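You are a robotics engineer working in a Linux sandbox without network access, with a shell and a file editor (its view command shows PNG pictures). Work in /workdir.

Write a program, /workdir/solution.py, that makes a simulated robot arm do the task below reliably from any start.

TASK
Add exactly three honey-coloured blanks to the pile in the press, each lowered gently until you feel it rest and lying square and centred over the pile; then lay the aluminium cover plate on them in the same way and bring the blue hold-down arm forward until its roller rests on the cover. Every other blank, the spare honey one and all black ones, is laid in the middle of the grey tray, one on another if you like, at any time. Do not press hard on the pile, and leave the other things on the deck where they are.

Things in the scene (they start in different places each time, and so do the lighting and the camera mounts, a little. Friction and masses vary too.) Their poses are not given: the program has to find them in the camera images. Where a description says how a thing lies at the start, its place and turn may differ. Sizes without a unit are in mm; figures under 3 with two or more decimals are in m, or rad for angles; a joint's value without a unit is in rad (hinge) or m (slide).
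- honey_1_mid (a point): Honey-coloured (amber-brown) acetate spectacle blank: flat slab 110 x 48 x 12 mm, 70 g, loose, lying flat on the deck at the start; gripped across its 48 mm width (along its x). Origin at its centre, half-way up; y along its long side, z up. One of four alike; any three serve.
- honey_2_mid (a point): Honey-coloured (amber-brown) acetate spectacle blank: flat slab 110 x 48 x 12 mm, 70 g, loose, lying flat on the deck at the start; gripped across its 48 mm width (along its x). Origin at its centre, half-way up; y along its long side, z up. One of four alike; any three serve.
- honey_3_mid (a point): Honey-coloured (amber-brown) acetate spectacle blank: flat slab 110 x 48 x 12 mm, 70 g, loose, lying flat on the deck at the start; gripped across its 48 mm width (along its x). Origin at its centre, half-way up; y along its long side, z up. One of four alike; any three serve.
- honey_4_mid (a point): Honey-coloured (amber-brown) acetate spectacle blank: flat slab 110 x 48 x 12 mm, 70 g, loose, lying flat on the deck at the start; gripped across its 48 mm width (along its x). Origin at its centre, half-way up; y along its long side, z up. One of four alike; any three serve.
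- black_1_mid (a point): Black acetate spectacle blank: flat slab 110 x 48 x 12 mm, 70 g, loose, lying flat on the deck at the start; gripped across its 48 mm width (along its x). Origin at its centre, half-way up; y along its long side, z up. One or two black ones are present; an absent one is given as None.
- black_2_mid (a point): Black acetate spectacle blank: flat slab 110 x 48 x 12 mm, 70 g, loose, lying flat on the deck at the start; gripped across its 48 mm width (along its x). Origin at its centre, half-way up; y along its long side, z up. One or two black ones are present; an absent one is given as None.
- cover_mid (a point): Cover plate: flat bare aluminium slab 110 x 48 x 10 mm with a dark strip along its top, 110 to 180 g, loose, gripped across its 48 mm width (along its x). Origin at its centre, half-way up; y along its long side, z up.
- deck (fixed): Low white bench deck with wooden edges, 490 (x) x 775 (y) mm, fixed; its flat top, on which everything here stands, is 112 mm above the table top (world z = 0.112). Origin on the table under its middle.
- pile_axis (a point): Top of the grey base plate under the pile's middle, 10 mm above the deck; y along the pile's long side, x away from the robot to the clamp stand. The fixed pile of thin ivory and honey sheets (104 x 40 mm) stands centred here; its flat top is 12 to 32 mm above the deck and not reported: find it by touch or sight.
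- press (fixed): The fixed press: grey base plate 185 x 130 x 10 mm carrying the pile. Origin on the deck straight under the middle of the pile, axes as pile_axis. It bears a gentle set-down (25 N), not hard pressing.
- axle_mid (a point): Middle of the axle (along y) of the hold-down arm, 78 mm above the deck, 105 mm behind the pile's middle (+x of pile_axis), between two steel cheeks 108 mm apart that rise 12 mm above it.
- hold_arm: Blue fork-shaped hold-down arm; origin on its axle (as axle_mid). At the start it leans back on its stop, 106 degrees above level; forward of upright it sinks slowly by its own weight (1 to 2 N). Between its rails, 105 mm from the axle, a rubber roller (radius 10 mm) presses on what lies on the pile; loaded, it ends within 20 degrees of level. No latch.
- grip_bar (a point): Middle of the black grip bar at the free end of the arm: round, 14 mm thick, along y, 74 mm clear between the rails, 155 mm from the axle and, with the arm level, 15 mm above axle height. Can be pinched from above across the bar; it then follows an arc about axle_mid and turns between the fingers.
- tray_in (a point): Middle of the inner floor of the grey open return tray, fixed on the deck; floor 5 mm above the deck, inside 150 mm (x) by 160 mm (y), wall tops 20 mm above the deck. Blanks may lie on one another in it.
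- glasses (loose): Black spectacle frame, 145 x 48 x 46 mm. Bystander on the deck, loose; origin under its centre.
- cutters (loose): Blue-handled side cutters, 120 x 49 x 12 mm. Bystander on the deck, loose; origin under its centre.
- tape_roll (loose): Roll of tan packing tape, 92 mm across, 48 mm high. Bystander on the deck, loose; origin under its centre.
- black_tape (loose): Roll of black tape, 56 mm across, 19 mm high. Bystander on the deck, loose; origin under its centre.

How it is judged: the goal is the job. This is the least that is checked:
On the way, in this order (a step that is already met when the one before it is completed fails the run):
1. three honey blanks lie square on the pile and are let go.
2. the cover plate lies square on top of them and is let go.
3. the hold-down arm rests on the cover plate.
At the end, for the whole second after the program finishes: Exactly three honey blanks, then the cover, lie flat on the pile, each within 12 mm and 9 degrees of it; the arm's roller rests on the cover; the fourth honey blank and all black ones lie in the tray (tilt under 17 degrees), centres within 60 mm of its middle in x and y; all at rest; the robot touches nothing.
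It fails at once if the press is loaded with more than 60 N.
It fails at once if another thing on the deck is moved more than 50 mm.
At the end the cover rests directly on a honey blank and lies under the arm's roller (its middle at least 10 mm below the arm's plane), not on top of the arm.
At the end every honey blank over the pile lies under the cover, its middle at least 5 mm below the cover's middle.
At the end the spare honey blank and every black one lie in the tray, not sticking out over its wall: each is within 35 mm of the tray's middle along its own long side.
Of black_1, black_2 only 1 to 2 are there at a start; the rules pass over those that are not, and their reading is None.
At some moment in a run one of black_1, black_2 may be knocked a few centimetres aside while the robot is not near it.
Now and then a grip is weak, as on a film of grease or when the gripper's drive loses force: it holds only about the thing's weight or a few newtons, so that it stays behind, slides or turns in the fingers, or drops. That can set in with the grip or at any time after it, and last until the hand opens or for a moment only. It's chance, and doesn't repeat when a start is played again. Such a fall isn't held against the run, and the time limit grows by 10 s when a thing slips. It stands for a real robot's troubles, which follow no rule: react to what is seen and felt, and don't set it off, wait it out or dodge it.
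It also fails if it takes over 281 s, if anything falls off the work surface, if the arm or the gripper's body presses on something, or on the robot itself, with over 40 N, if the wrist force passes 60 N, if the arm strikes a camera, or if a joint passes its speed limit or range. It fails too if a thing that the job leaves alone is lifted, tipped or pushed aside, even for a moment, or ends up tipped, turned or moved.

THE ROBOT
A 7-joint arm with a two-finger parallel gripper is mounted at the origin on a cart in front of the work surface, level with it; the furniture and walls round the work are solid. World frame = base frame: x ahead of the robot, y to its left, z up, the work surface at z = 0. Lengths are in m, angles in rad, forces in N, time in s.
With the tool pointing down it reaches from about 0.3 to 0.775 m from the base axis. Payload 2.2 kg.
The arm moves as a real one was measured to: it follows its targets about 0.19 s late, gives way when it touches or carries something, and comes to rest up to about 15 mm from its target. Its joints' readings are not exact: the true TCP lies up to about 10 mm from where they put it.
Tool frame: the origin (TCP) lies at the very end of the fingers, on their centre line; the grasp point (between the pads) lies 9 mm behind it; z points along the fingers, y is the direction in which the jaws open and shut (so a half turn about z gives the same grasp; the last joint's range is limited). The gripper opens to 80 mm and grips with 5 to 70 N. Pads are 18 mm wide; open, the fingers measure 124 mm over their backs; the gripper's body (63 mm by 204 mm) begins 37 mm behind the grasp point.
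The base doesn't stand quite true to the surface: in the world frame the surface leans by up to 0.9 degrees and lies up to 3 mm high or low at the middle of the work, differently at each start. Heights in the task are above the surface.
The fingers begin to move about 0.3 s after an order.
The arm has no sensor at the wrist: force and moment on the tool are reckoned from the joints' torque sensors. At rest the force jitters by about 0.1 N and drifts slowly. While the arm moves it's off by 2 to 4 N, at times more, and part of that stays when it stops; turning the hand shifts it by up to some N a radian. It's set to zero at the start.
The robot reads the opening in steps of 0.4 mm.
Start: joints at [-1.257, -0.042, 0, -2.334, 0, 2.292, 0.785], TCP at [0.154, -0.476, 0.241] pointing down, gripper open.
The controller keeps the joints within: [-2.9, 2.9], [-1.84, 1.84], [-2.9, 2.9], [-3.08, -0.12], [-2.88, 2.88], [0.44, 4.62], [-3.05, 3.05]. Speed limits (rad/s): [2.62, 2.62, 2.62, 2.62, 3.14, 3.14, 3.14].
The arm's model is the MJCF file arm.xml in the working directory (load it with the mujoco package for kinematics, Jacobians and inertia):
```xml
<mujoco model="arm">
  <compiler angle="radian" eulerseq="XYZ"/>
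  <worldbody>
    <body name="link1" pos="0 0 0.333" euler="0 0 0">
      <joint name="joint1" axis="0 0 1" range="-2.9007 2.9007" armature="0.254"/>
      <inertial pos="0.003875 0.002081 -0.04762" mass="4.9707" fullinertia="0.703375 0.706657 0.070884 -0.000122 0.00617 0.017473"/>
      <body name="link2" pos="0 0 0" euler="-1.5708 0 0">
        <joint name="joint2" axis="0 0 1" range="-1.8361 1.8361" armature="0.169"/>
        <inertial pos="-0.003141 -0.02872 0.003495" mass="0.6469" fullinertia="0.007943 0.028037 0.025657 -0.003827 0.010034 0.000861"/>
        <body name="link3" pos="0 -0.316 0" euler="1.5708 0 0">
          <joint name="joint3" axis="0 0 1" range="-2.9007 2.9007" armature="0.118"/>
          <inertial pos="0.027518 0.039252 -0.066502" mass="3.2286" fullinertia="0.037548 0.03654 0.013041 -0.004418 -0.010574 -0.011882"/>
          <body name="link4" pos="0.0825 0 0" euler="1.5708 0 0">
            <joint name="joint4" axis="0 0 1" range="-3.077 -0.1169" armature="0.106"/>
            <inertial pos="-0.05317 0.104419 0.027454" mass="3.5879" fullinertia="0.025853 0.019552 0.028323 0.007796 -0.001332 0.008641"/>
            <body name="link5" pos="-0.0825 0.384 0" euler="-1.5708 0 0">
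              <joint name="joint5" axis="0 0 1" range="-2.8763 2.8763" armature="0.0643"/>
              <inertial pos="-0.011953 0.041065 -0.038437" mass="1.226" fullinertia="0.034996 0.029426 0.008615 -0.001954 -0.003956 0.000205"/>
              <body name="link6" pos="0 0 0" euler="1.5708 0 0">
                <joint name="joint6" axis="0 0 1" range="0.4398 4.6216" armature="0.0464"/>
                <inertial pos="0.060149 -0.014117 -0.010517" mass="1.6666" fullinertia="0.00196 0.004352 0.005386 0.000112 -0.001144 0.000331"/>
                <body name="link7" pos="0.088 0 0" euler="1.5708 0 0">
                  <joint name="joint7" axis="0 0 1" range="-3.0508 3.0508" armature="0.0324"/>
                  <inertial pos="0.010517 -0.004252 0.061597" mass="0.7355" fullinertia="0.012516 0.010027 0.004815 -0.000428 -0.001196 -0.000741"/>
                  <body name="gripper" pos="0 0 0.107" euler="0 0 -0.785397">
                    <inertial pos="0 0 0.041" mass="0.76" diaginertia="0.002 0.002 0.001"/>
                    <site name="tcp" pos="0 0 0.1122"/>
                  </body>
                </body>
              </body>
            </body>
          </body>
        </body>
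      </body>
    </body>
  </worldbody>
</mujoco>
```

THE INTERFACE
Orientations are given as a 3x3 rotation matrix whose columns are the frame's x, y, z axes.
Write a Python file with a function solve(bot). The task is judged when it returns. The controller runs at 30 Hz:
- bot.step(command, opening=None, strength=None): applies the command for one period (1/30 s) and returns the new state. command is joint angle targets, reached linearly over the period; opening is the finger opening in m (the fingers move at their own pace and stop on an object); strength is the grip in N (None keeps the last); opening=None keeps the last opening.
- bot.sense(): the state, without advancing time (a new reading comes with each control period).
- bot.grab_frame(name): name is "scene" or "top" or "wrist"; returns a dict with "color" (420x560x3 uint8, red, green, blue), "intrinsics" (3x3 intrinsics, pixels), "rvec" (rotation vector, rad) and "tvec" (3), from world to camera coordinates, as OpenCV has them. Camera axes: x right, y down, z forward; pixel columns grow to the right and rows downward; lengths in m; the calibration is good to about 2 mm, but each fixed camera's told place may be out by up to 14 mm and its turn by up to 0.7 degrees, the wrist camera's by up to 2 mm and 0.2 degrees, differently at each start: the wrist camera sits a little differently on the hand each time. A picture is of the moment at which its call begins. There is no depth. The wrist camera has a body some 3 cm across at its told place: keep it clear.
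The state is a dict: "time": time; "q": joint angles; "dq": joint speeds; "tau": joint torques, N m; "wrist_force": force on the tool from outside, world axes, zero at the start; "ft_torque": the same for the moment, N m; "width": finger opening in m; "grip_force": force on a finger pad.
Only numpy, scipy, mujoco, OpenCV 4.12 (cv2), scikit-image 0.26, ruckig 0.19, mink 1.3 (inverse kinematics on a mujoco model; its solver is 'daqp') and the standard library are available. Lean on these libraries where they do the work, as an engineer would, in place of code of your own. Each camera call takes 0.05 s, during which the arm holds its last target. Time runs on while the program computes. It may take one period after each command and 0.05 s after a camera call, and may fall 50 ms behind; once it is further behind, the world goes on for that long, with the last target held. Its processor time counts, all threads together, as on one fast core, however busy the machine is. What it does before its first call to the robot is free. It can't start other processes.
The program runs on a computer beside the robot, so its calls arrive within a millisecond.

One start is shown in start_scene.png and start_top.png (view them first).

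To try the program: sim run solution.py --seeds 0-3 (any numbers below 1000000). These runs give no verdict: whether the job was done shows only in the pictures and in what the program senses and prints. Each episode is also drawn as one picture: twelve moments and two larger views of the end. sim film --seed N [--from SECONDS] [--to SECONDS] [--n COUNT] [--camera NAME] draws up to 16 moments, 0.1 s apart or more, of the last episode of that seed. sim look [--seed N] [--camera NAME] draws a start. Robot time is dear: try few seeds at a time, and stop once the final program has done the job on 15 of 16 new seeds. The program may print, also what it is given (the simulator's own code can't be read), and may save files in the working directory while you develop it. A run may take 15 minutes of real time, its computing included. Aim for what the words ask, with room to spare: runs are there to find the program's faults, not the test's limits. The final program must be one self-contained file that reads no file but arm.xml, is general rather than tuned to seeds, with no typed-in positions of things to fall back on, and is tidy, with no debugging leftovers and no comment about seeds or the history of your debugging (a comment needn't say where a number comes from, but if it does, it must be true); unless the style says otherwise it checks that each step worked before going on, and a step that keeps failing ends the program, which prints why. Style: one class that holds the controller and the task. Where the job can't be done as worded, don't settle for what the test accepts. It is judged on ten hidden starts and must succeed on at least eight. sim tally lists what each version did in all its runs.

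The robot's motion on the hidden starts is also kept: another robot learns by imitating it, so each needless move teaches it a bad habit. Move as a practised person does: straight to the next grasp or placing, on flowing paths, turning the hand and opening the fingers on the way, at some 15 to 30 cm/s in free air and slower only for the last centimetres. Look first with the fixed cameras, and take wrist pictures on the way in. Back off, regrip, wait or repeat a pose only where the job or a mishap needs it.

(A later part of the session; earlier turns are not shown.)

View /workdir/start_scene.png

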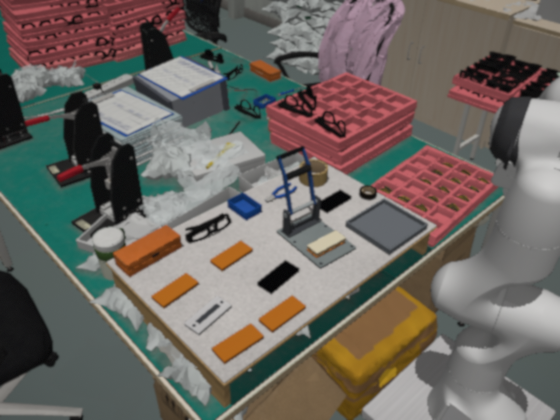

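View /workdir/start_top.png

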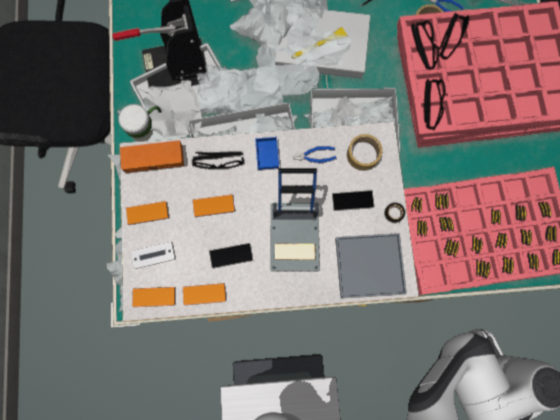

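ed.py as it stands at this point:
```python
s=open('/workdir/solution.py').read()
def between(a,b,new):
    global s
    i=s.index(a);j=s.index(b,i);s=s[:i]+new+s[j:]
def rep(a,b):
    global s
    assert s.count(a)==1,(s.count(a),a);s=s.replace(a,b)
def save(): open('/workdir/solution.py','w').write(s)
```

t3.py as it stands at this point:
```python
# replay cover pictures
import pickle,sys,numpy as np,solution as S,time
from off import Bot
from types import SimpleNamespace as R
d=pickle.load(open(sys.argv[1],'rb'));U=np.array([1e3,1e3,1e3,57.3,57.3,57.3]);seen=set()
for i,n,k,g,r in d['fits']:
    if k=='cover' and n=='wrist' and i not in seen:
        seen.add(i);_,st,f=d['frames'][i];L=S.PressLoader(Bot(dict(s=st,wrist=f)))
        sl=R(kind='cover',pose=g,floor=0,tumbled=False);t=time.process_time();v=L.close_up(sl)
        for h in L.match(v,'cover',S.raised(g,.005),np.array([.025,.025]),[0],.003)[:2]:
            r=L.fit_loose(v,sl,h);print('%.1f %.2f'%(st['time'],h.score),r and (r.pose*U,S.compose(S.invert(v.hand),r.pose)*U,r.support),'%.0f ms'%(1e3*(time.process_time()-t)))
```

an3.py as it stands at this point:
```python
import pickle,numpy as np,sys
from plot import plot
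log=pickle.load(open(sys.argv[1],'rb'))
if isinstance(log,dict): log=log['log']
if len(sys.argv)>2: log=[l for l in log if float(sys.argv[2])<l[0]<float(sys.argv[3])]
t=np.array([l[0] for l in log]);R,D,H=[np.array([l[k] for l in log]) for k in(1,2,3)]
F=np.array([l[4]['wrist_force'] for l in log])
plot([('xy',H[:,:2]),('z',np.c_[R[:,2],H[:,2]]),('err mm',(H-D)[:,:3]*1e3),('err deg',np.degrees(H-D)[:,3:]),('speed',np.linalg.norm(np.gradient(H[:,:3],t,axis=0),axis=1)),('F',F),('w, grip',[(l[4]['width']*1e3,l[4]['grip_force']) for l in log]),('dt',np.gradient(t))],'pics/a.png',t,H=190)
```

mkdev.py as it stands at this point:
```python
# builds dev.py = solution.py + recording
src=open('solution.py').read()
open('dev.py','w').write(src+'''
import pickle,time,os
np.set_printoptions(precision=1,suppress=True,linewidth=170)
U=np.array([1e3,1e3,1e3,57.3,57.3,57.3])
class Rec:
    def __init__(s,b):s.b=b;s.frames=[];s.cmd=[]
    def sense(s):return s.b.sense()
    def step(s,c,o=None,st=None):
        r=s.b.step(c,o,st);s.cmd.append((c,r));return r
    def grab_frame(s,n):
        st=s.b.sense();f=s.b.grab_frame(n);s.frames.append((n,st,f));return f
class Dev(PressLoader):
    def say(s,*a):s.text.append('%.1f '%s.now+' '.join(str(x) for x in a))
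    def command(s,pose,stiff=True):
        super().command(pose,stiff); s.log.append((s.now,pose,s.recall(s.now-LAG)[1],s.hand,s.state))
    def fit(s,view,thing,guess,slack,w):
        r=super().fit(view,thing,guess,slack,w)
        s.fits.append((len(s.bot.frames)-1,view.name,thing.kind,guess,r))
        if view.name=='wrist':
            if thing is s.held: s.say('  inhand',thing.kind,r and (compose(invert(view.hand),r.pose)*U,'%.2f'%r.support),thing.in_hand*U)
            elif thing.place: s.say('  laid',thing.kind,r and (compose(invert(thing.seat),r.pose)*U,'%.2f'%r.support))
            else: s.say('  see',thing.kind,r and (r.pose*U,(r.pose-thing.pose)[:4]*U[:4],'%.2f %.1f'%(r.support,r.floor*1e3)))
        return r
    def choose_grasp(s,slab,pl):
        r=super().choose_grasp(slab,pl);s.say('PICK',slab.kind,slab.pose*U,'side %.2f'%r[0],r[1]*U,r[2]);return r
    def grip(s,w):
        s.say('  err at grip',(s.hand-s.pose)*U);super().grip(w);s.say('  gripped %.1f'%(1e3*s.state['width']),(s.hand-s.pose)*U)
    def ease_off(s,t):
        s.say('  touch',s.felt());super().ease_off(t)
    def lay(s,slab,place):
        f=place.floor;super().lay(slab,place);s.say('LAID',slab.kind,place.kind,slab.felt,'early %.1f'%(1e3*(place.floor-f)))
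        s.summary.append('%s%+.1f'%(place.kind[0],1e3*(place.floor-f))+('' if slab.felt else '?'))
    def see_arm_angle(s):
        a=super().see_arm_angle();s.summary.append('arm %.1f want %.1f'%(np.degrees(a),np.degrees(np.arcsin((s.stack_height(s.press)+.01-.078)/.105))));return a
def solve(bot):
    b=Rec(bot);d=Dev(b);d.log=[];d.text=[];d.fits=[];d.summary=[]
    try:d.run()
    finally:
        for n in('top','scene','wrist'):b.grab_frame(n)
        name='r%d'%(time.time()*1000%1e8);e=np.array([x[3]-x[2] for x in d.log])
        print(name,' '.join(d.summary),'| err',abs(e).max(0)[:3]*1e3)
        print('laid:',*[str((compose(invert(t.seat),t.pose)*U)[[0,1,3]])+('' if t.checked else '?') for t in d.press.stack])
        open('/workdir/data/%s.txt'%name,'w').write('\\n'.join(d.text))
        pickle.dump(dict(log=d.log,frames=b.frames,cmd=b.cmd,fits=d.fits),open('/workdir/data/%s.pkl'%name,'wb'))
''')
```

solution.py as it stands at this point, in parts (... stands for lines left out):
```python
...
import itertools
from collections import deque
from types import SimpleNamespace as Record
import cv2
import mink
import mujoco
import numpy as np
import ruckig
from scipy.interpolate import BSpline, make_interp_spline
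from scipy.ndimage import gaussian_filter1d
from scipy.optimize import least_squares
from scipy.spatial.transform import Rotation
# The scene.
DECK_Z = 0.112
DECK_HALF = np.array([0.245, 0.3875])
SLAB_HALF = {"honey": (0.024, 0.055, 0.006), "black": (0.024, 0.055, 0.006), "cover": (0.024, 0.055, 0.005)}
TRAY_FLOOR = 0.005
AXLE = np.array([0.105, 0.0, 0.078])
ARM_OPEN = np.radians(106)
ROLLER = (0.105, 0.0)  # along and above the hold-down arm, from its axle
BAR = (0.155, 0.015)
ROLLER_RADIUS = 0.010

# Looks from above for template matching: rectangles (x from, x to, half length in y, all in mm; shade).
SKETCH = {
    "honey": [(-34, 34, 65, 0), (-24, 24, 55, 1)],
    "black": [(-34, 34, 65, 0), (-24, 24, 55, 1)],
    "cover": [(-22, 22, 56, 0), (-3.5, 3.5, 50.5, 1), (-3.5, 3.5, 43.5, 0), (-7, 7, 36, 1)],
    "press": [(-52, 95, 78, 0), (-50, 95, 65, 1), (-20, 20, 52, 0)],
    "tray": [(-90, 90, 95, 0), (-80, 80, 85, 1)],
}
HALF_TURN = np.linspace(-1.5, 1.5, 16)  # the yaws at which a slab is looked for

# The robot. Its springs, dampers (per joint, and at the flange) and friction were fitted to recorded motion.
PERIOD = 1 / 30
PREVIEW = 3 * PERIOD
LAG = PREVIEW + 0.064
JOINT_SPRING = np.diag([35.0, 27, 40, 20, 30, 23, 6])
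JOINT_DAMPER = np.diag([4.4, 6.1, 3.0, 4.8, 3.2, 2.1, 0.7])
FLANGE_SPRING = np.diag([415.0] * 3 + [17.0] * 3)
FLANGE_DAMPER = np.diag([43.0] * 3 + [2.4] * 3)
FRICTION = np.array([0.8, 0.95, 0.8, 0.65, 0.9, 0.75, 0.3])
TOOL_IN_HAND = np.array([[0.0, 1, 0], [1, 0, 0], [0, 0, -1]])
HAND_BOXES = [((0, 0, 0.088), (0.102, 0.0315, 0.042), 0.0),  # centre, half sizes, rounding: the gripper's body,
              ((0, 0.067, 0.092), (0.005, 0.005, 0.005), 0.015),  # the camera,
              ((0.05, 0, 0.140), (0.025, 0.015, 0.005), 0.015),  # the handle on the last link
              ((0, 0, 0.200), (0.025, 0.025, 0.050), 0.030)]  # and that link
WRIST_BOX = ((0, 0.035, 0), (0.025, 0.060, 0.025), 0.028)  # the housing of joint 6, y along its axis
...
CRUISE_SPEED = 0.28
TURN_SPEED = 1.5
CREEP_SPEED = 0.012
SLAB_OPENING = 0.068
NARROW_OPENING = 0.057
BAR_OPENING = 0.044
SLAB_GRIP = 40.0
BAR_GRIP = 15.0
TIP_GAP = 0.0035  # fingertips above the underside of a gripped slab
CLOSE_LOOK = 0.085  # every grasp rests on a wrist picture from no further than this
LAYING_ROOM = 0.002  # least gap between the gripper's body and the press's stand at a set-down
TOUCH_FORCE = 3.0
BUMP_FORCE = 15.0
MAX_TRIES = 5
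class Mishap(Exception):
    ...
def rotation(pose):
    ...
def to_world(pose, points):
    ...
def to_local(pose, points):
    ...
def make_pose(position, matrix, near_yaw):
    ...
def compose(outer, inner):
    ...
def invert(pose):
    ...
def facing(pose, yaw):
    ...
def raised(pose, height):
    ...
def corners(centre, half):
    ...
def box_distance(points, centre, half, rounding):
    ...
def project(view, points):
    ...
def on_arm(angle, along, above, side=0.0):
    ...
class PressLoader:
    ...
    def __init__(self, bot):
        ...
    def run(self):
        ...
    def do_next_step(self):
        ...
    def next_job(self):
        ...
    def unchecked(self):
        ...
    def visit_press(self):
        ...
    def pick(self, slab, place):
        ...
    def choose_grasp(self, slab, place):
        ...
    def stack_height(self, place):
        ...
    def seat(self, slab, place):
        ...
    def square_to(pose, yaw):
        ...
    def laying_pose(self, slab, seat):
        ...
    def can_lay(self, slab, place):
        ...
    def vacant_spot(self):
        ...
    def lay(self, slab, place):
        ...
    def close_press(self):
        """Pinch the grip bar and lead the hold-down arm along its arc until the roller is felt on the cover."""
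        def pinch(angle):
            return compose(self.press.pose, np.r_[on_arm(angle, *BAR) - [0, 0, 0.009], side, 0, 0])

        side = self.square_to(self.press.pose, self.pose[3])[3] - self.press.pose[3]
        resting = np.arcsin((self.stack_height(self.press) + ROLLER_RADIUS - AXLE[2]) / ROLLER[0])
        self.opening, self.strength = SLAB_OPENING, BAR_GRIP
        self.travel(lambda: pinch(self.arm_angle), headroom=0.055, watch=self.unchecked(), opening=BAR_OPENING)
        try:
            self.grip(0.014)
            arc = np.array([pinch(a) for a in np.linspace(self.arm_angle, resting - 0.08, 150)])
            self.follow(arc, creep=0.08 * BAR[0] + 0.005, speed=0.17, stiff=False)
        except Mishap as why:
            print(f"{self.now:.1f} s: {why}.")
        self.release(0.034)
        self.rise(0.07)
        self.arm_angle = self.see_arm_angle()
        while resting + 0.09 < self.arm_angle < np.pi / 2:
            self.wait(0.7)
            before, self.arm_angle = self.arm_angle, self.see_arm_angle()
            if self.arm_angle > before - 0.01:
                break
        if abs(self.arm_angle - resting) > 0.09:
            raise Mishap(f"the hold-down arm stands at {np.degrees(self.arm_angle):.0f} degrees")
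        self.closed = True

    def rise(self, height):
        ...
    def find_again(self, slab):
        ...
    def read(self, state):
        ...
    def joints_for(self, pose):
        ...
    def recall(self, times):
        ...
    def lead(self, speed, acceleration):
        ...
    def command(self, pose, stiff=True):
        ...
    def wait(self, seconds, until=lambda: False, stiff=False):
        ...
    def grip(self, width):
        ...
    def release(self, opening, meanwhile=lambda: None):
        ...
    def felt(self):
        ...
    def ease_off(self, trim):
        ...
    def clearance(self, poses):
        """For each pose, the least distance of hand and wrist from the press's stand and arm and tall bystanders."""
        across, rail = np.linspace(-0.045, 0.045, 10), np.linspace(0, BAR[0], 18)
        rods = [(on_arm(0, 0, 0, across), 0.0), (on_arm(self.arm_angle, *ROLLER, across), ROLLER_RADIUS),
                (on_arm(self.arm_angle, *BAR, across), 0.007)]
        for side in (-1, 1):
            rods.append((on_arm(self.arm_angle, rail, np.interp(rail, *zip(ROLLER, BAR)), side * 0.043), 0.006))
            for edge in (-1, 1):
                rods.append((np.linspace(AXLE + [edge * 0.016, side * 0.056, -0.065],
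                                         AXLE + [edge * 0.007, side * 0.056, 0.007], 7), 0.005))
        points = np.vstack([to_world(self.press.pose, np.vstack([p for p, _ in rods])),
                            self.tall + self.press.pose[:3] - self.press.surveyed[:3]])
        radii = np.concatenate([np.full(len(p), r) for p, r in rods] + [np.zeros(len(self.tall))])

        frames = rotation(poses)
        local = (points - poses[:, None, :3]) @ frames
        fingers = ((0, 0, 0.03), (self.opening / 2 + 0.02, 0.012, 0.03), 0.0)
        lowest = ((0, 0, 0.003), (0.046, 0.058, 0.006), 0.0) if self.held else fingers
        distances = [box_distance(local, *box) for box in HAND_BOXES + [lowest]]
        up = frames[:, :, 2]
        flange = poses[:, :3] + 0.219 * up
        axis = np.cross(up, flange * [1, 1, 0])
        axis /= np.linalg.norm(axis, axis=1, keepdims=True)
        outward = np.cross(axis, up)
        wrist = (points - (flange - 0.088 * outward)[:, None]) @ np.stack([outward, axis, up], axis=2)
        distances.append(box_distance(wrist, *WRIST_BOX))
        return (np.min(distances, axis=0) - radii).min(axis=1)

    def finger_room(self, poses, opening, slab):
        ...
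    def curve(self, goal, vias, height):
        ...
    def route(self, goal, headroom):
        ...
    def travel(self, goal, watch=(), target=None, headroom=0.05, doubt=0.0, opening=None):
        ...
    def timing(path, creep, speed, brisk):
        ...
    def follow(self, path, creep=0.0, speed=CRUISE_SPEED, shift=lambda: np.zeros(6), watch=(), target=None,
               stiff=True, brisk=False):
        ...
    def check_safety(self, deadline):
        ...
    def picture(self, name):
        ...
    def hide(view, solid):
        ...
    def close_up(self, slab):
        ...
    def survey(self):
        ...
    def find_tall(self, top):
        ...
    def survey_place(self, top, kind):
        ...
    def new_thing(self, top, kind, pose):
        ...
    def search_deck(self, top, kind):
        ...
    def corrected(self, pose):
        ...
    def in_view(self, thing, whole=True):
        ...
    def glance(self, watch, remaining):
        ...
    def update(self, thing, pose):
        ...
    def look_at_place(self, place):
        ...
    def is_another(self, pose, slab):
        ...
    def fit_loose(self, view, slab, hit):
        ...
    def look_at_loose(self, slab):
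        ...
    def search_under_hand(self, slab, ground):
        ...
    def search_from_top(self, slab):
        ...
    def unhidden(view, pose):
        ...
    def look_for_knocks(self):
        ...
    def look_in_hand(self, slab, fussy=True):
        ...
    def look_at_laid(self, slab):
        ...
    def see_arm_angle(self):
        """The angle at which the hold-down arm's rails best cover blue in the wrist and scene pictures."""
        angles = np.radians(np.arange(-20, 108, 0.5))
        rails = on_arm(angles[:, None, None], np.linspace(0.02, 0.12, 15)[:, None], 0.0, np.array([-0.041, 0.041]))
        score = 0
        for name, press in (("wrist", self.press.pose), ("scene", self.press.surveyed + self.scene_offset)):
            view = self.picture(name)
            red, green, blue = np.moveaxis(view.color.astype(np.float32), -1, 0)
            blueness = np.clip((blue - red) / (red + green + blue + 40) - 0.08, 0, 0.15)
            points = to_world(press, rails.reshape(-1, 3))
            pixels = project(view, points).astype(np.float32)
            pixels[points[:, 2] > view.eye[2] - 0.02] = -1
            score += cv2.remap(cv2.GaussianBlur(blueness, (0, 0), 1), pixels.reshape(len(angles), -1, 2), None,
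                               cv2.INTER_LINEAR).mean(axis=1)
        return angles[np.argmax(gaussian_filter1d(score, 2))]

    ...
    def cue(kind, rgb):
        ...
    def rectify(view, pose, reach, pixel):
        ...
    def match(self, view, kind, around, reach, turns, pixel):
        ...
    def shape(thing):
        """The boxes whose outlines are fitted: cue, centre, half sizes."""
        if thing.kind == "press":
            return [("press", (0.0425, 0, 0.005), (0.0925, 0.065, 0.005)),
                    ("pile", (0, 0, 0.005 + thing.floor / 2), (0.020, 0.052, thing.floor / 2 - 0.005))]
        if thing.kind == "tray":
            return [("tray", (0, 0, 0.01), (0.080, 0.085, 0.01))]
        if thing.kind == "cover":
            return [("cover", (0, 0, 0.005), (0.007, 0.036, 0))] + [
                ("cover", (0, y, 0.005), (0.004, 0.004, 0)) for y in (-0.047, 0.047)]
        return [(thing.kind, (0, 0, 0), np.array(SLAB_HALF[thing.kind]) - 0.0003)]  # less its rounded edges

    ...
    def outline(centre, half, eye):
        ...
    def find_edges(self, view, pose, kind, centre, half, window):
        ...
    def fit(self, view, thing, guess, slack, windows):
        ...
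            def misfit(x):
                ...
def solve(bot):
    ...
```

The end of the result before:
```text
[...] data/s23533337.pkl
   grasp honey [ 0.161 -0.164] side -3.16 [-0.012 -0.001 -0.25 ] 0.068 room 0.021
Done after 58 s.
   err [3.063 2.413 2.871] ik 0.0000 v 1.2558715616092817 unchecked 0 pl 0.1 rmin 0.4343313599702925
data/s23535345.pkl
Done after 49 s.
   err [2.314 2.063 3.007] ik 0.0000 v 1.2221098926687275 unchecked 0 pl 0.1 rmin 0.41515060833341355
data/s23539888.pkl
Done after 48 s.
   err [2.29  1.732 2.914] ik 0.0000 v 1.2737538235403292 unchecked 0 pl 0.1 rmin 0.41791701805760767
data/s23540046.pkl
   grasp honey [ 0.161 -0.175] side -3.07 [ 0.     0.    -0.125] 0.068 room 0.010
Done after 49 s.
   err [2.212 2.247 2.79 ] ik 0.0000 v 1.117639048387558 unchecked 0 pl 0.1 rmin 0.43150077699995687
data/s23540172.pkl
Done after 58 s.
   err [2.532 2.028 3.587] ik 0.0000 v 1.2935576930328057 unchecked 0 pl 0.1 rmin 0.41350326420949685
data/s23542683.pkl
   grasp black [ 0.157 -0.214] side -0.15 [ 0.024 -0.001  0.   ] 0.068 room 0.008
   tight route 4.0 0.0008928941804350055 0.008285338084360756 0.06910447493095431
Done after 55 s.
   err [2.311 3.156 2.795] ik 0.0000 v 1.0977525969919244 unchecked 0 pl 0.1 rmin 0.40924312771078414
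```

```bash
cd /workdir; python - <<'E'
from ed import *
rep("(-3.5, 3.5, 50.5, 1), (-3.5, 3.5, 43.5, 0), (-7, 7, 36, 1)","(-3.5, 3.5, 49.5, 1), (-3.5, 3.5, 42.5, 0), (-7, 7, 35, 1)")
rep("(0.007, 0.036, 0)","(0.007, 0.035, 0)");rep("(-0.047, 0.047)","(-0.046, 0.046)")
rep("ROLLER = (0.105, 0.0)","ROLLER = (0.105, -0.005)")
rep("np.interp(rail, *zip(ROLLER, BAR))","np.interp(rail, (ROLLER[0], BAR[0]), (0, BAR[1]))")
rep("+ ROLLER_RADIUS - AXLE[2]) / ROLLER[0])","+ ROLLER_RADIUS - ROLLER[1] - AXLE[2]) / ROLLER[0])")
rep("creep=0.08 * BAR[0] + 0.005","creep=0.08 * BAR[0] + 0.006")
rep("15)[:, None], 0.0, np.array","15)[:, None], 0.002, np.array")
between("        fingers = ((0, 0, 0.03)","        up = frames",'''        boxes = HAND_BOXES + [((0, 0, 0.03), (self.opening / 2 + 0.018, 0.012, 0.03), 0.0)]
        distances = [box_distance(local, *box) for box in boxes]
        if self.held:
            distances.append(box_distance(to_local(self.held.in_hand, local), 0, SLAB_HALF[self.held.kind], 0.0))
''')
save()
s=open('mkdev.py').read()
s=s.replace("+.01-.078","+.015-.078").replace("s.say('  touch',s.felt());","""s.say('  touch',s.felt())
        if s.strength==BAR_GRIP:
            p=to_local(s.press.pose,s.hand[:3])+[0,0,.009]-AXLE;s.summary.append('touch %.1f'%(np.degrees(np.arctan2(p[2],-p[0]))-5.53))
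        """)
s=s.replace("        print('laid:'","        print('weak',[(round(a[0],1),round(b[4]['grip_force'],1)) for p,a,b in zip(d.log,d.log[1:],d.log[4:]) if p[4]['grip_force']>38>a[4]['grip_force'] and b[4]['width']<.0485])\n        print('laid:'")
open('mkdev.py','w').write(s)
E
python t3.py data/r24687769.pkl; python mkdev.py; sim run dev.py --seeds 0,2,3,5
```

```text
47.6 0.94 (array([597.275, 160.299, 120.393,  11.162,   0.   ,   0.   ]), array([-50.604, -37.681, -87.084, 181.798,   0.055,  -0.057]), np.float64(1.0)) 28 ms
47.8 0.95 (array([597.639, 160.246, 121.112,  10.997,   0.   ,   0.   ]), array([-13.986,  -6.865, -74.782, 180.46 ,   0.014,  -0.08 ]), np.float64(1.0)) 25 ms
51.0 0.75 (array([520.14 ,  32.926, 227.776,   7.836,   0.212,  -0.025]), array([  1.332,  12.517,   3.916, 180.434,   0.   ,  -0.048]), np.float64(1.0)) 31 ms
53.8 0.95 (array([543.388, -41.457, 181.107,   5.637,   0.   ,   0.   ]), array([  0.906,  12.634, -27.377, 180.364,   0.145,   0.001]), np.float64(0.9814814814814815)) 29 ms
seed 0: ran (64.12 s, 0.35 s of it while the program computed)
  peaks (forces smoothed over 0.04 s; joint_speed as a share of its limit): {'wrist_N': 5.57, 'joint_speed': 0.41}
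  printed:
    Done after 63 s.
    r24891809 t-1.1 t+0.9 t+1.2 p+1.0 p-0.2 p-0.4 p+0.5 touch 1.9 arm 3.5 want 3.9 | err [5.3 5.1 5.6]
    weak []
    laid: [ 2.6 -0.2  0.2] [1.7 0.1 0.3] [ 0.4 -1.1  0.2]? [1.5 0.4 0.3]
seed 2: ran (64.22 s, 0.2 s of it while the program computed)
  peaks (forces smoothed over 0.04 s; joint_speed as a share of its limit): {'wrist_N': 7.17, 'joint_speed': 0.49}
  printed:
    Done after 63 s.
    r24904168 t+5.3 t-0.1 t-0.3 p+0.6 p-0.7 p+0.5 p-0.3 touch -0.9 arm -1.0 want 0.9 | err [19.7  7.8 24.9]
    weak []
    laid: [ 1.7 -0.3  0.3] [1.4 0.6 0.2] [1.7 0.  0. ] [ 1.4 -0.4  0.2]
seed 3: ran (55.67 s, 0.27 s of it while the program computed)
  peaks (forces smoothed over 0.04 s; joint_speed as a share of its limit): {'wrist_N': 10.55, 'joint_speed': 0.5}
  printed:
    Done after 54 s.
    r24885807 t+4.5 t+1.0 p+2.6 p-0.0 p-1.1 p+1.8 arm 6.0 want 9.8 | err [5.2 4.3 7.2]
    weak []
    laid: [ 1.6 -1.4  0.2] [1.5 0.  0.5] [ 0.7 -0.3  0.2]? [0.9 0.3 0.3]
seed 5: ran (65.09 s, 0.23 s of it while the program computed)
  peaks (forces smoothed over 0.04 s; joint_speed as a share of its limit): {'wrist_N': 7.72, 'joint_speed': 0.52}
  printed:
    Done after 64 s.
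    r24898308 t-2.4 t+0.8 t-0.0 p+0.5 p+0.4 p+1.0 p-1.0 touch -3.2 arm 1.0 want -1.0 | err [5.5 5.  7.5]
    weak []
    laid: [1.8 0.1 0.1] [1.9 0.1 0.3] [ 1.7 -0.1  0.2] [ 2.5  0.4 -0.5]
seed 0 drawn, picture: /workdir/pics/film_19_0.png
seed 2 drawn, picture: /workdir/pics/film_19_2.png
seed 3 drawn, picture: /workdir/pics/film_19_3.png
seed 5 drawn, picture: /workdir/pics/film_19_5.png
4 run
```

```bash
cd /workdir; head -30 data/r24904168.txt; echo; tail -22 data/r24898308.txt; echo; tail -16 data/r24885807.txt; python an3.py data/r24904168.pkl 0 20; python - <<'E'
import cv2,numpy as np
cv2.imwrite('/workdir/pics/b.png',np.vstack([np.hstack([cv2.imread('/workdir/pics/film_19_%d.png'%k)[675:] for k in r]) for r in((0,),(2,),(3,),(5,))]))
E
```

View /workdir/pics/a.png

View /workdir/pics/b.png

```text
0.1 PICK honey [ 691.3 -180.1  118.     9.4    0.     0. ] side 0.16 [ 0.   0.   1.   0.   0.  28.6] 0.068
1.9   see tray (array([ 431.5, -267.8,  103.1,    1.9,    0. ,    0. ]), array([-16.3,  -7.6,  -8.9,   0.3]), '0.93 5.0')
2.8   see honey (array([ 678.7, -192.2,  114. ,    9.7,    0. ,    0. ]), array([ 3.7, -4.5,  4.9,  0.3]), '0.88 22.0')
3.3   see honey (array([ 678.9, -192.9,  116.6,    9.5,    0. ,    0. ]), array([ 0.2, -0.7,  2.7, -0.2]), '1.00 22.0')
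4.1   err at grip [ 1.5 -0.9  1.6  0.  -0.2 -0.2]
4.8   gripped 47.6 [ 1.5 -0.9  1.6  0.  -0.2 -0.2]
6.2   inhand honey (array([  0.2,   1.3,  -3.1,   0.2,   0.1, -30.1]), '1.00') [ -0.   -0.3  -2.8  -0.    0.  -28.5]
7.8   touch [-0.9 -0.3  3.1]
8.2 LAID honey tray True early 5.3
8.2 PICK black [391.  169.7 112.7   1.9   0.    0. ] side 0.03 [ 0.   0.  -2.5  0.   0.   0. ] 0.068
9.0   laid honey (array([-0.6,  1.3, -0.2,  0. ,  0. ,  0. ]), '1.00')
9.4   see press (array([438.2, -72.3, 108.8,  -4.9,   0. ,   0. ]), array([ 3.3, -2.2,  3. ,  0.3]), '0.72 10.7')
9.6   see press (array([439.5, -71.9, 110.1,  -4.8,   0. ,   0. ]), array([1.3, 0.4, 1.4, 0. ]), '0.79 12.3')
10.4   see black (array([397.9, 170.6, 118.2,   2. ,   0. ,   0. ]), array([4.3, 1.6, 3.4, 0.1]), '1.00 22.0')
10.7   see black (array([398.2, 170.5, 118.3,   2. ,   0. ,   0. ]), array([ 0.3, -0.1,  0.1, -0. ]), '1.00 22.0')
11.4   err at grip [ 0.1  1.   1.3 -0.2 -0.1 -0. ]
12.0   gripped 47.6 [ 0.3  0.6  0.9 -0.1 -0.1 -0. ]
14.1   inhand black (array([ 0.2, -0.3,  3.4, -0. ,  0. , -0. ]), '1.00') [-0.  -1.   1.2  0.   0.   0. ]
15.6   touch [-0.2  0.7  3.2]
16.0 LAID black tray True early -0.1
16.0 PICK black [397.9 308.1 117.5   7.6   0.    0. ] side 0.13 [ 0.   0.  -2.5  0.   0.   0. ] 0.068
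16.6   laid black (array([ 0.9, -0.9,  2.3,  0.1,  0. ,  0. ]), '1.00')
17.3   see press (array([439.6, -70.5, 109.4,  -4.8,   0. ,   0. ]), array([ 0.1,  1.4, -0.7,  0. ]), '0.69 17.6')
17.5   see press (array([440.7, -70.6, 109.7,  -4.8,   0. ,   0. ]), array([ 1.2, -0.1,  0.2, -0. ]), '0.96 17.3')
18.7   see black (array([400.5, 306.9, 120. ,   7.9,   0. ,   0. ]), array([ 2.5, -1.4,  2.5,  0.4]), '0.98 22.0')
19.6   err at grip [ 0.1  0.6  1.6 -0.1 -0.1  0. ]
20.2   gripped 47.6 [ 0.1  0.6  1.1 -0.1 -0.1  0. ]
22.7   inhand black (array([ 0.1, -0.5,  3.5, -0.1, -0. , -0.3]), '1.00') [-0.  -0.6  0.9  0.   0.  -0. ]
24.6   touch [-0.8 -0.2  3.7]
24.9 LAID black tray True early -0.3

40.1 PICK honey [627.5 299.4 121.3  -6.    0.    0. ] side -0.10 [ 0.   0.  -2.5  0.   0.   0. ] 0.068
40.7   laid honey (array([1.9, 0.1, 0.8, 0.3, 0. , 0. ]), '1.00')
42.0   see honey (array([628.5, 299.5, 123.3,  -5.6,   0. ,   0. ]), array([1. , 0. , 1.9, 0.4]), '1.00 22.0')
42.2   see honey (array([628.4, 299.5, 123.9,  -5.5,   0. ,   0. ]), array([-0.1,  0. ,  0.6,  0.1]), '1.00 22.0')
43.0   err at grip [ 0.   0.5  2.  -0.1  0.   0.1]
43.6   gripped 47.6 [-0.   0.5  1.9 -0.1  0.   0.1]
45.6   inhand honey (array([ 0.5,  0.2,  0.3, -0. , -0. ,  0.4]), '0.96') [ 0.  -0.5  0.5  0.  -0.  -0.1]
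46.9   touch [-0.1  0.9  3.5]
47.3 LAID honey press True early 1.0
47.3 PICK cover [ 631.6 -125.7  120.8   21.2    0.     0. ] side 0.37 [  0.  -24.    1.1   0.    0.   21.5] 0.068
47.9   laid honey (array([ 1.7, -0.1, -0.1,  0.2,  0. ,  0. ]), '1.00')
49.1   see cover (array([ 630.8, -129.9,  115.5,   21.8,    0. ,    0. ]), array([-0.8, -4.2, -5.3,  0.5]), '1.00 22.0')
49.3   see cover (array([ 630. , -130.2,  116.9,   21.8,    0. ,    0. ]), array([-0.8, -0.3,  1.4,  0. ]), '1.00 22.0')
50.1   err at grip [ 0.  -1.1  3.1  0.   0.  -0.1]
50.8   gripped 47.2 [-0.3 -0.8  1.7  0.   0.1 -0.1]
53.0   inhand cover (array([  0.6,  23.2, -12.3,  -0.4,  -0.1, -22.3]), '0.96') [  0.   21.8 -13.1   0.   -0.  -21.4]
54.9   touch [-0.3 -0.6  3. ]
55.3 LAID cover press True early -1.0
55.8   laid cover (array([ 2.5,  0.4,  1.9, -0.5,  0. ,  0. ]), '1.00')
57.7   err at grip [-0.5  0.9  0.8 -0.1 -0.  -0.1]
58.4   gripped 13.3 [-0.7  0.3  0.5 -0.2  0.  -0.1]
62.0   touch [-2.  -0.4  4.4]
33.2   err at grip [ 0.7  1.1  2.7 -0.1 -0.1  0. ]
33.8   gripped 47.6 [ 0.1  0.8  1.5 -0.2  0.   0. ]
35.5   inhand honey (array([ 0.3, -0.2,  0.9,  0. ,  0. , -1.3]), '1.00') [-0.  -1.1 -0.2  0.   0.  -0. ]
37.0   touch [-0.1  0.3  3.1]
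37.4 LAID honey press True early -1.1
37.4 PICK cover [605.6 312.8 118.5   0.8   0.    0. ] side 0.01 [ 0.   0.  -1.5  0.   0.   0. ] 0.068
39.6   see cover (array([608.3, 310.6, 121.1,   0. ,   0. ,   0. ]), array([ 2.7, -2.3,  2.6, -0.8]), '0.96 22.0')
39.8   see cover (array([608.6, 310.8, 121.6,  -0.2,   0. ,   0. ]), array([ 0.2,  0.2,  0.6, -0.2]), '0.96 22.0')
40.6   err at grip [ 0.3  0.5  2.  -0.  -0.1  0. ]
41.2   gripped 47.2 [ 0.1  0.3  1.5 -0.  -0.  -0. ]
43.5   inhand cover (array([-0.1,  0.6, -0.8,  0.1,  0. , -0.2]), '0.97') [-0.  -0.5 -0.5  0.   0.  -0. ]
44.8   touch [0.3 1.1 3.7]
45.2 LAID cover press True early 1.8
45.8   laid cover (array([0.9, 0.3, 0.9, 0.3, 0. , 0. ]), '0.94')
47.5   err at grip [-0.4  0.8  1.  -0.1 -0.   0.1]
48.3   gripped 10.9 [-4.6  0.4  0.3 -0.2  0.7  0.1]
```

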